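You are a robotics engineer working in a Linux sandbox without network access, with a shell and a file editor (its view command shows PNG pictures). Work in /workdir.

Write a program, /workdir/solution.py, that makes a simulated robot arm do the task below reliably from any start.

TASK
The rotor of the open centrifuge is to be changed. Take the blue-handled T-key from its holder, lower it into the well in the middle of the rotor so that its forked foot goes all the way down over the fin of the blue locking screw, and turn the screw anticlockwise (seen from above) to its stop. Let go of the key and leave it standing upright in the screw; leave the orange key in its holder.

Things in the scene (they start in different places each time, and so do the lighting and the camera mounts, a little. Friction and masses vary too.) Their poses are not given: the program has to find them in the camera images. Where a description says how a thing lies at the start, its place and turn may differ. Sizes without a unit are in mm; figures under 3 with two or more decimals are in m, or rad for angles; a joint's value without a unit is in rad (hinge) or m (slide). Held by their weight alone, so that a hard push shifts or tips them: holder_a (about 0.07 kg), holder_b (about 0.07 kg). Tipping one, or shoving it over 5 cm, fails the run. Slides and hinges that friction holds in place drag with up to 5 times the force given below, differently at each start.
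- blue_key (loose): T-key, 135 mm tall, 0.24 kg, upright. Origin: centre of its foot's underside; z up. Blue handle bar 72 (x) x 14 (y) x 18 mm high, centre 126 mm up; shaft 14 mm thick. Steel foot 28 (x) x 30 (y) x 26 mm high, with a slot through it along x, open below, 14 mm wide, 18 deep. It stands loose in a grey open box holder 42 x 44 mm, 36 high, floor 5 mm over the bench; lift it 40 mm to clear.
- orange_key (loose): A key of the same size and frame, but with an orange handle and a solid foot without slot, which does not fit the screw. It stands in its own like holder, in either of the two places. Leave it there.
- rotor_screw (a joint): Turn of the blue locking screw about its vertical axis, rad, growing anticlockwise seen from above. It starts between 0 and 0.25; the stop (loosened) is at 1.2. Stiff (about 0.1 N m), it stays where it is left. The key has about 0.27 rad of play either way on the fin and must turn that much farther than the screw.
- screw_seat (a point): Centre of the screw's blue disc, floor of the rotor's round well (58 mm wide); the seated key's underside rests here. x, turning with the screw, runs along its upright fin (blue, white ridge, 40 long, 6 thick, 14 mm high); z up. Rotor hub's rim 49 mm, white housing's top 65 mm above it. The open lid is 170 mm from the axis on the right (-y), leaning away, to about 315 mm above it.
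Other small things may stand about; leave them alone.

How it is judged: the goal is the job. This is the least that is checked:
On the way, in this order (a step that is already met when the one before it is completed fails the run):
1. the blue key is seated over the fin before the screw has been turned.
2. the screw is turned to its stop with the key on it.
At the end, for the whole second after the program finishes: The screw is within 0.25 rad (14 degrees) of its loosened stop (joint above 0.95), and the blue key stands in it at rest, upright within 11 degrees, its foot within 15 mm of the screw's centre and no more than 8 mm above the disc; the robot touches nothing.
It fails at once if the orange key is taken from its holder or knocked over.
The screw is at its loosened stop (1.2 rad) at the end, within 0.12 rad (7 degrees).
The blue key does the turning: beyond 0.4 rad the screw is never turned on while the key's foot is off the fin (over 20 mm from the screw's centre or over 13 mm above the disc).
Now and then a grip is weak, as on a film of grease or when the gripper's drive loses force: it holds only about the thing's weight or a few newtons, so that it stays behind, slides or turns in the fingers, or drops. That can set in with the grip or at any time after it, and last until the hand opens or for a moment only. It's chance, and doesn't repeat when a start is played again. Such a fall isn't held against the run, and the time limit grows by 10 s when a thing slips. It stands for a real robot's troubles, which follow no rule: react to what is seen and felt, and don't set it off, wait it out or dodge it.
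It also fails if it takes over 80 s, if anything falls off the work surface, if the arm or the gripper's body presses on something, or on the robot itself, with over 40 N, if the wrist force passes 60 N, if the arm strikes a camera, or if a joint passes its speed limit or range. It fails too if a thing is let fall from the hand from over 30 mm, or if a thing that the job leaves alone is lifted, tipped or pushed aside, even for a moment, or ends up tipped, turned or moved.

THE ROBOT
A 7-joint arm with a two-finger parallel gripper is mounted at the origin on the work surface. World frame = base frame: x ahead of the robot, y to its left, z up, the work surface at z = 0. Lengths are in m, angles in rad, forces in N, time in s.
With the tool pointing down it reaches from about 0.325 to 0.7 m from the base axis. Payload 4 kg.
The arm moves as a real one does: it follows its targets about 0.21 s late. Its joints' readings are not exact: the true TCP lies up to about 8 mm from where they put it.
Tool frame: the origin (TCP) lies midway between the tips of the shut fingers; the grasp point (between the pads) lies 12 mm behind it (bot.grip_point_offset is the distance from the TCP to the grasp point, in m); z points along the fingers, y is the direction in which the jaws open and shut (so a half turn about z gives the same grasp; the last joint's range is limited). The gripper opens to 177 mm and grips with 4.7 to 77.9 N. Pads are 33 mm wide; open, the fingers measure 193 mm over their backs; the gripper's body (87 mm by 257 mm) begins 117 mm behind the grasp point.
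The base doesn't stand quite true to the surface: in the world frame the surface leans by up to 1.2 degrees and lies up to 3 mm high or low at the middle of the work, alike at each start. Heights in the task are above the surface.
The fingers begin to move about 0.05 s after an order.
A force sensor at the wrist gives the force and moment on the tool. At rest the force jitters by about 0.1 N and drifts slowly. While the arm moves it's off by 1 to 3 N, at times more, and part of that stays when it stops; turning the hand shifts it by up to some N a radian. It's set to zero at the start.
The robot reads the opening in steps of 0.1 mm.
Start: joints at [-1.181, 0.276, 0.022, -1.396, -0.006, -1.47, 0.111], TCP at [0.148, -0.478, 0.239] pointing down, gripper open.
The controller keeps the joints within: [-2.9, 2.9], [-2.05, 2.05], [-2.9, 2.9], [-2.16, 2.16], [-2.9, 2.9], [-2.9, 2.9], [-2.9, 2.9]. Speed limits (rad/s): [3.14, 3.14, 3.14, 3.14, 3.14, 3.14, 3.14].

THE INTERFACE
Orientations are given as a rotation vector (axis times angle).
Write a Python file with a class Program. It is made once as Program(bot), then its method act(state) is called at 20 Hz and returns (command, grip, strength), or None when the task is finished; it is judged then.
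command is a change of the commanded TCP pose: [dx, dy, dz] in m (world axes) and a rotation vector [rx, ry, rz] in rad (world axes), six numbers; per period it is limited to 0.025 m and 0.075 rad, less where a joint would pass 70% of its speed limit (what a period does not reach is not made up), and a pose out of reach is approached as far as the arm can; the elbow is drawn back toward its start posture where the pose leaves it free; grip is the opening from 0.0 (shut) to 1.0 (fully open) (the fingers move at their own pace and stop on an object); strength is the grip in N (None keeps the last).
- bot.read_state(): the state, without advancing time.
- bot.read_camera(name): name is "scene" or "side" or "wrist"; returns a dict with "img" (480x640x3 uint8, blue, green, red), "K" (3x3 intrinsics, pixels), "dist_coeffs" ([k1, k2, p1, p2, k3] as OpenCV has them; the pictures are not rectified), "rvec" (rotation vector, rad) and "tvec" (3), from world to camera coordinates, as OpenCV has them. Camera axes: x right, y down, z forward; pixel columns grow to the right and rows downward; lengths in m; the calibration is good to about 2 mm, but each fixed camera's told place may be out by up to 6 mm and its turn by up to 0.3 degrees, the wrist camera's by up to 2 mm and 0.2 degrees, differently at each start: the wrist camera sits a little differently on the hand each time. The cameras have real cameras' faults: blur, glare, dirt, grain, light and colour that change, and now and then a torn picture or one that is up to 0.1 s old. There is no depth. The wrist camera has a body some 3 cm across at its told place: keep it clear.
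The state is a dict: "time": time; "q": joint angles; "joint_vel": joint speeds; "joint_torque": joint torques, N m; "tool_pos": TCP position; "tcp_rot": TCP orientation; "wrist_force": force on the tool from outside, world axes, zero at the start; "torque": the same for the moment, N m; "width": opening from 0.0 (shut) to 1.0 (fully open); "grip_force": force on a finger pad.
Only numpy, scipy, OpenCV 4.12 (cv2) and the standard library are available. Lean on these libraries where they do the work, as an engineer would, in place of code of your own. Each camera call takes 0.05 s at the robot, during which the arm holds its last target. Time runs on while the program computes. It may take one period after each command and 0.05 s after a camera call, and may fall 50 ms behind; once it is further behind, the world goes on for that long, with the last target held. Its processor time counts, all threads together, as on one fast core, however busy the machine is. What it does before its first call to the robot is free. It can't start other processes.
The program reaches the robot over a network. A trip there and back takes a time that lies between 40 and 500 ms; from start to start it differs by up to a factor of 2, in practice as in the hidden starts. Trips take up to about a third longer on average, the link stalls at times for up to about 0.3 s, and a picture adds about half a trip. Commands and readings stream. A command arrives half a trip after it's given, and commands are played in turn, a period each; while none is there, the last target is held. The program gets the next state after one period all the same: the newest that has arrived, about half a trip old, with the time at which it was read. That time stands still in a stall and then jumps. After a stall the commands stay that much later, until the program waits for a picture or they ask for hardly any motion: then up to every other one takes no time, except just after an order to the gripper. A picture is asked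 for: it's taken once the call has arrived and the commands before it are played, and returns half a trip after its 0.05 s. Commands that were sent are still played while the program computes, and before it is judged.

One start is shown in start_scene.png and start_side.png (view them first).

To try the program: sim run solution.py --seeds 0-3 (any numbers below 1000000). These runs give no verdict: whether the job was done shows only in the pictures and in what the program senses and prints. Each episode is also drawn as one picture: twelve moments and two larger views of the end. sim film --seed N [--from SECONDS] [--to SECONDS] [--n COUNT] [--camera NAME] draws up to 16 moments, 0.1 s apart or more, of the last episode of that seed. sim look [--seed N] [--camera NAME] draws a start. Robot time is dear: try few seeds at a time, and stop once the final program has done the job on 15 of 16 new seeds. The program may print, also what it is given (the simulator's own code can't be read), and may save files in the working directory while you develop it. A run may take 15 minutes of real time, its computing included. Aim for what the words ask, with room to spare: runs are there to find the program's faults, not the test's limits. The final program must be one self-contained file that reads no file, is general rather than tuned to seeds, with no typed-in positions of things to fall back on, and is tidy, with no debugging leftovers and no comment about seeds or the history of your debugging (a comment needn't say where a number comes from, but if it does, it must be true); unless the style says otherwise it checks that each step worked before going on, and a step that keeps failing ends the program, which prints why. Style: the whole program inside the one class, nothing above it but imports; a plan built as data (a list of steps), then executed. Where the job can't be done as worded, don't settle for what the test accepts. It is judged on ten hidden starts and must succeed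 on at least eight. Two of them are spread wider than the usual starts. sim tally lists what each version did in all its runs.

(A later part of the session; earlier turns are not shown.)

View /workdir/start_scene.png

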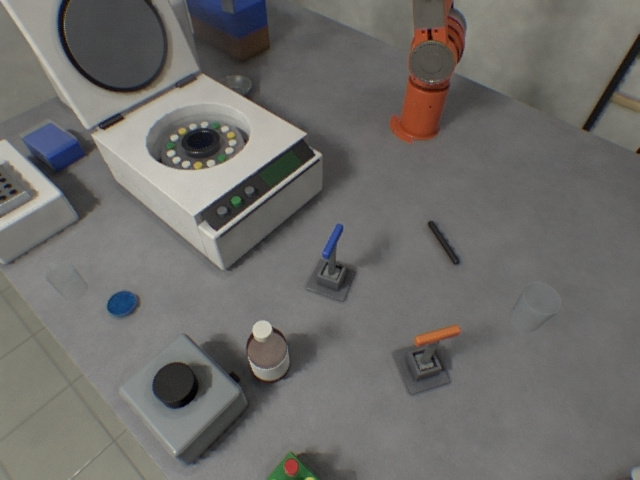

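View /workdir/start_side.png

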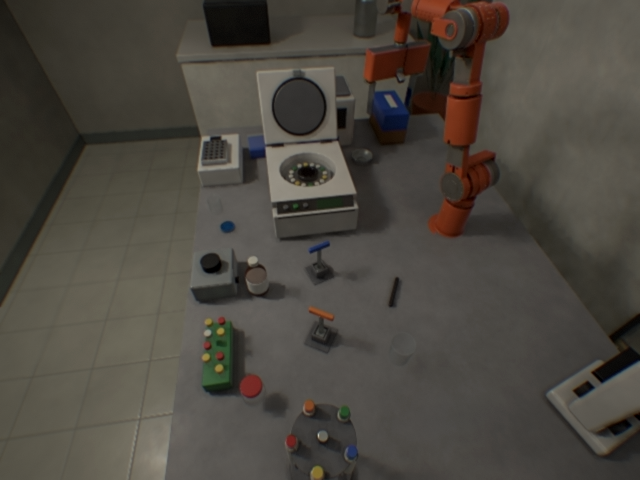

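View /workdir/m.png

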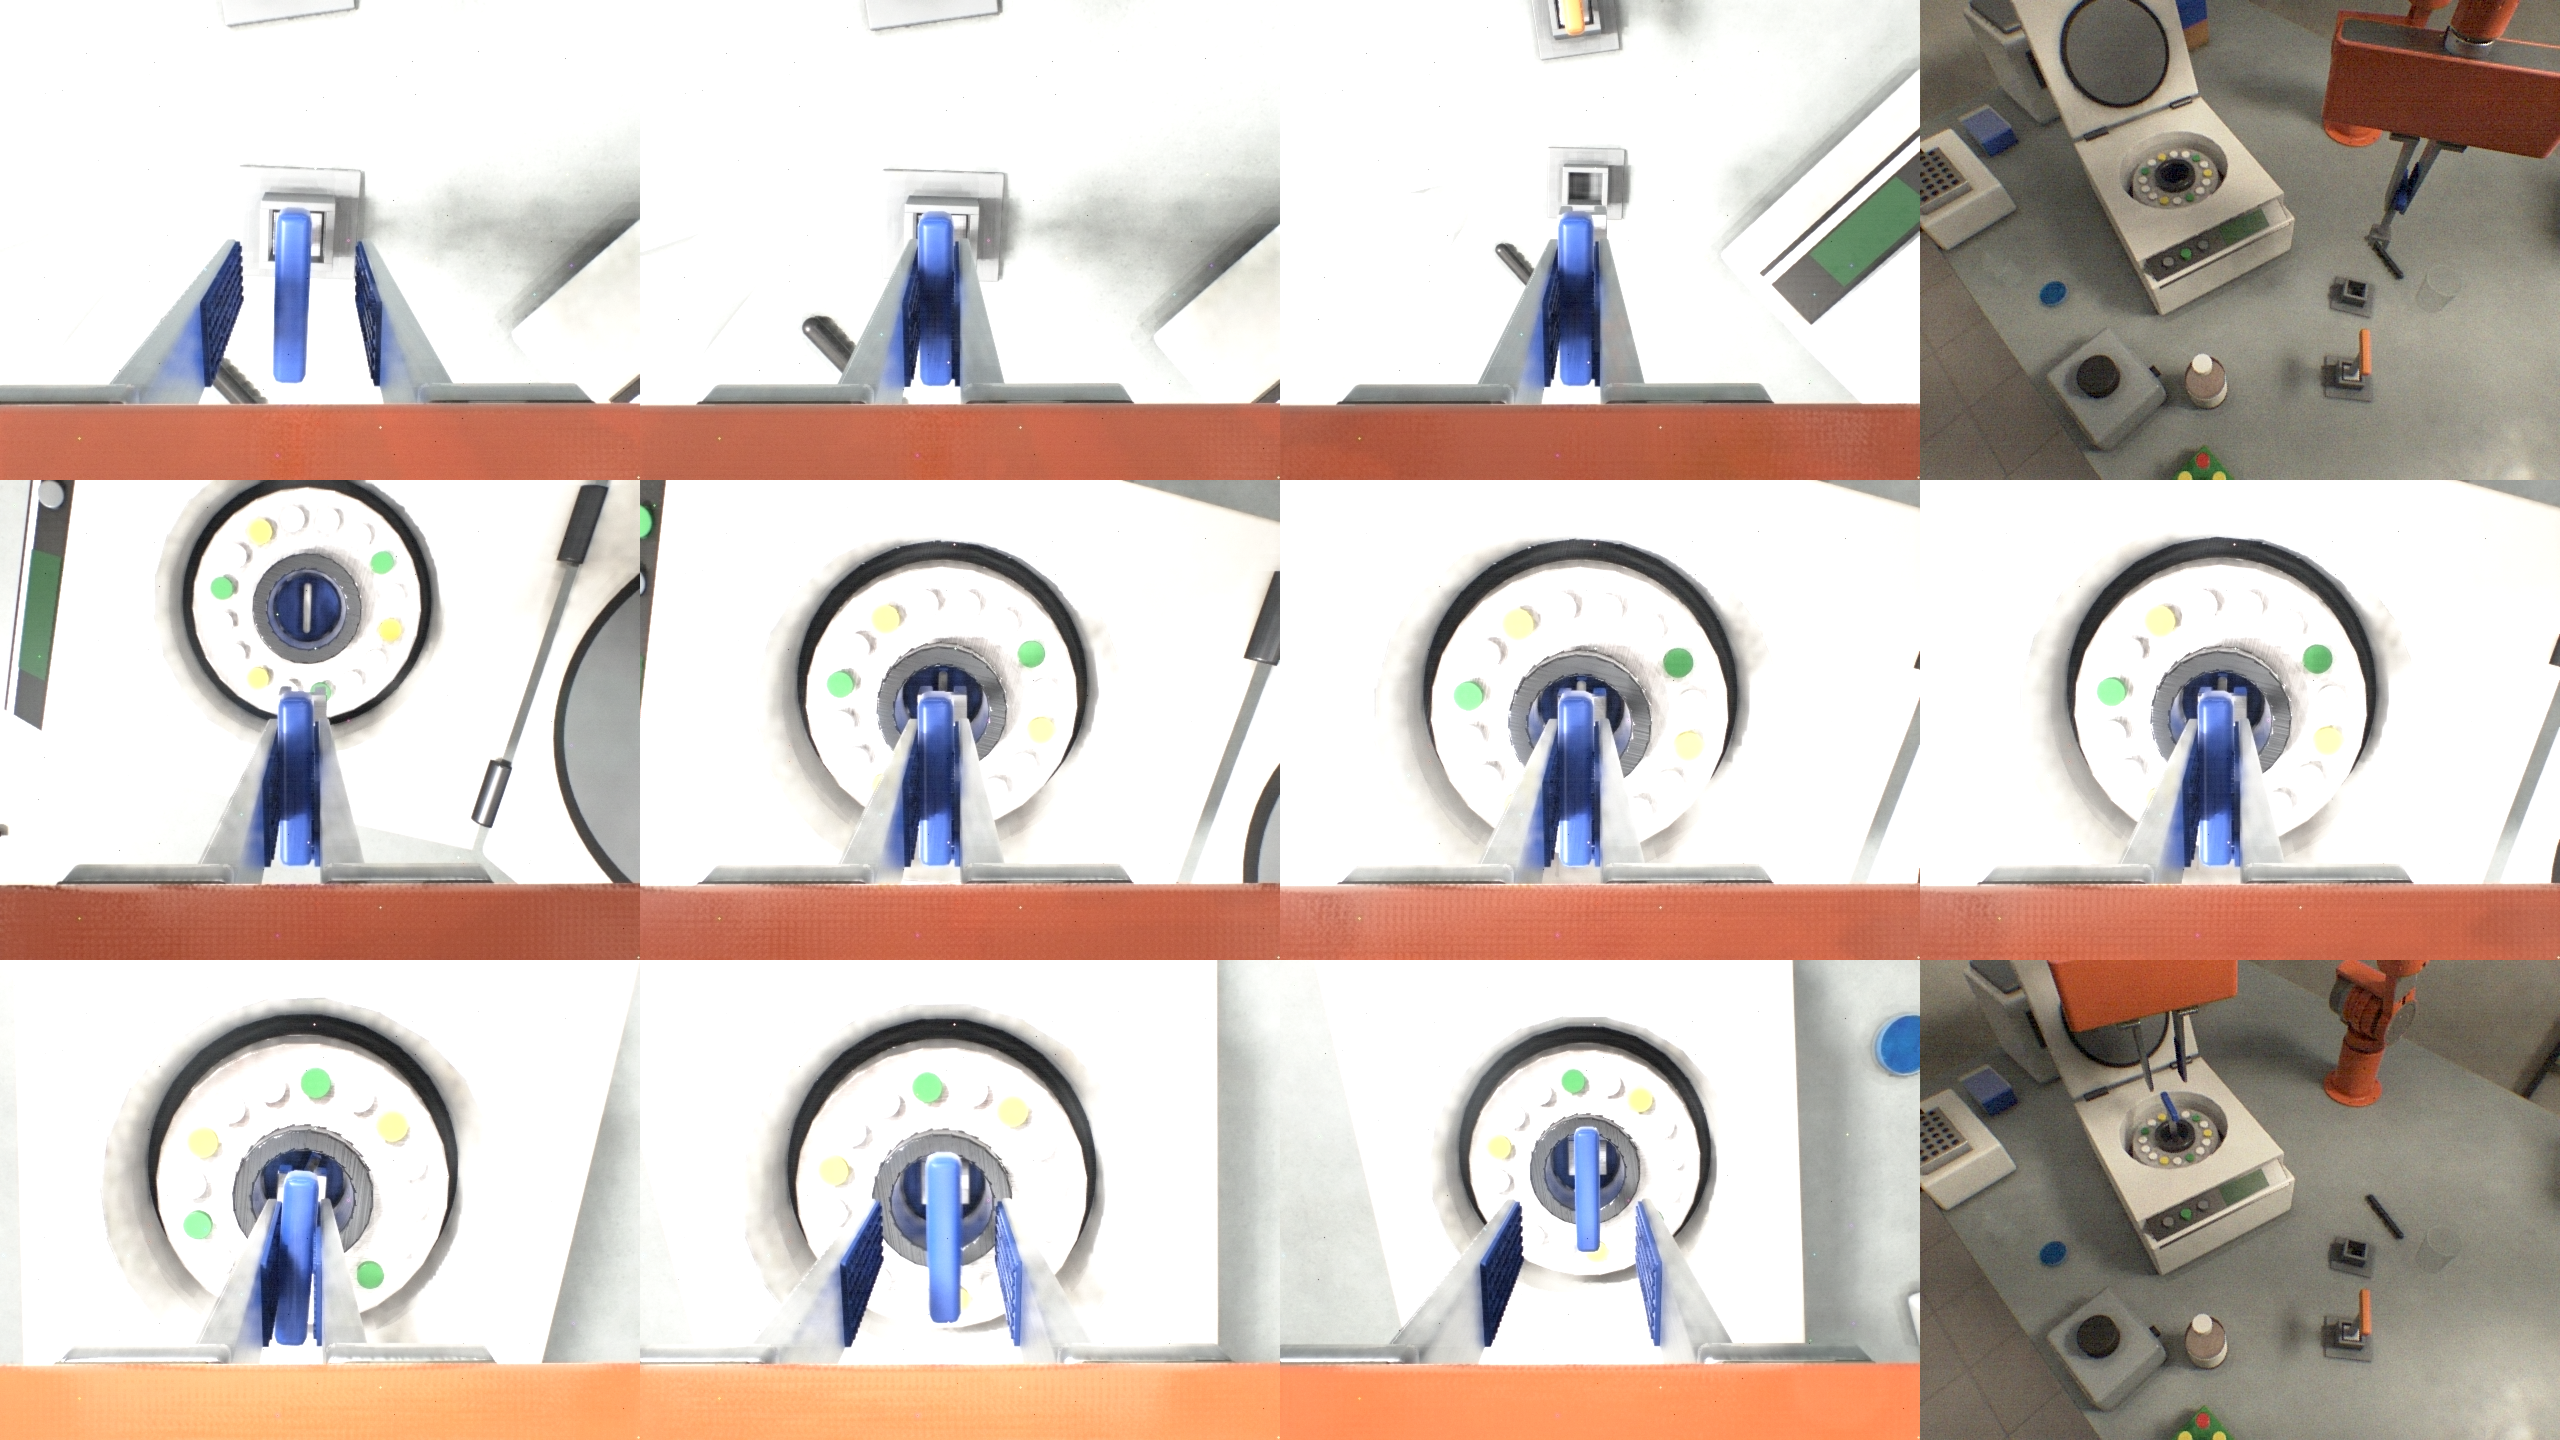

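```bash
cd /workdir; cat > dev/fk.py <<'E'
import numpy as np,pickle,cv2
from scipy.spatial.transform import Rotation as R
from scipy.optimize import least_squares
np.set_printoptions(precision=4,suppress=True,linewidth=200)
D=[l[0] for f in ('p1','p2') for l in pickle.load(open(f'd/{f}.pkl','rb'))[1][::6]]
Q=np.array([d['q'] for d in D]);P=np.array([d['tool_pos'] for d in D]);T=R.from_rotvec([d['tcp_rot'] for d in D])
import itertools
best=[]
for sg in itertools.product([1,-1],repeat=3):
    ax=['z','y','z','y','z','y','z']; s=[1,sg[0],1,sg[1],1,sg[2],1]
    r=R.identity(len(Q)); Rs=[]
    for i in range(7):
        r=r*R.from_euler(ax[i],(s[i]*Q[:,i])[:,None]); Rs.append(r.as_matrix())
    A=np.concatenate([np.tile(np.eye(3),(len(Q),1,1))[:,:,2:],Rs[0][:,:,:1],Rs[1][:,:,2:],Rs[2][:,:,:1],Rs[3][:,:,::2],Rs[5][:,:,::2]],2)
    x,res,*_=np.linalg.lstsq(A.reshape(-1,A.shape[2]),P.ravel(),rcond=None)
    print(sg,x,np.abs(A@x-P).max(),(r.inv()*T).as_rotvec()[:1])
S=pickle.load(open('d/p2.pkl','rb'))[0]
cv2.imwrite('m.png',np.hstack([cv2.resize(S[i][2]['img'][170:410,235:365],None,fx=3.5,fy=3.5,interpolation=cv2.INTER_CUBIC) for i in (1,4,8,9)]))
E
python3 dev/fk.py
```

View /workdir/m.png

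```text
(1, 1, 1) [ 0.291   0.1724 -0.2771  0.5611 -0.1785  0.3233  0.0143 -0.4489] 0.08429755064385541 [[-0.8466  0.0824  3.0243]]
(1, 1, -1) [-0.2584  0.1299  0.8279  0.5171 -0.379   0.1527 -0.1012  0.0961] 0.0850964127172687 [[ 3.0669 -0.3432  0.544 ]]
(1, -1, 1) [-0.1965  0.1364  0.3879 -0.0393 -0.186   0.2371  0.0703 -0.1021] 0.08218488924273142 [[ 3.1065 -0.3489  0.3126]]
(1, -1, -1) [ 6.2134  0.1297  0.351   0.0226 -0.0223  0.3759  0.1335  6.2911] 0.06990391908019368 [[-0.     -0.      3.1416]]
(-1, 1, 1) [-5.0285  0.1415 -0.2826 -0.1661 -0.0755  0.3552 -0.7568 -5.6902] 0.06806014560138289 [[0.0057 0.009  3.1416]]
(-1, 1, -1) [ 0.5891  0.2879 -0.2791  0.0874  0.0082 -0.4051 -0.4175 -0.0734] 0.11223841265352891 [[-3.0999  0.3491  0.3166]]
(-1, -1, 1) [ 0.4538  0.2207 -0.0735  0.3505  0.0317 -0.705   0.5655 -0.0893] 0.13021913665562815 [[-3.06    0.344   0.5476]]
(-1, -1, -1) [ 0.8746  0.2031 -0.9518  0.3967  0.1141  0.3536  0.5522 -0.4817] 0.08074619483090503 [[-0.8517  0.0737 -3.0213]]
```

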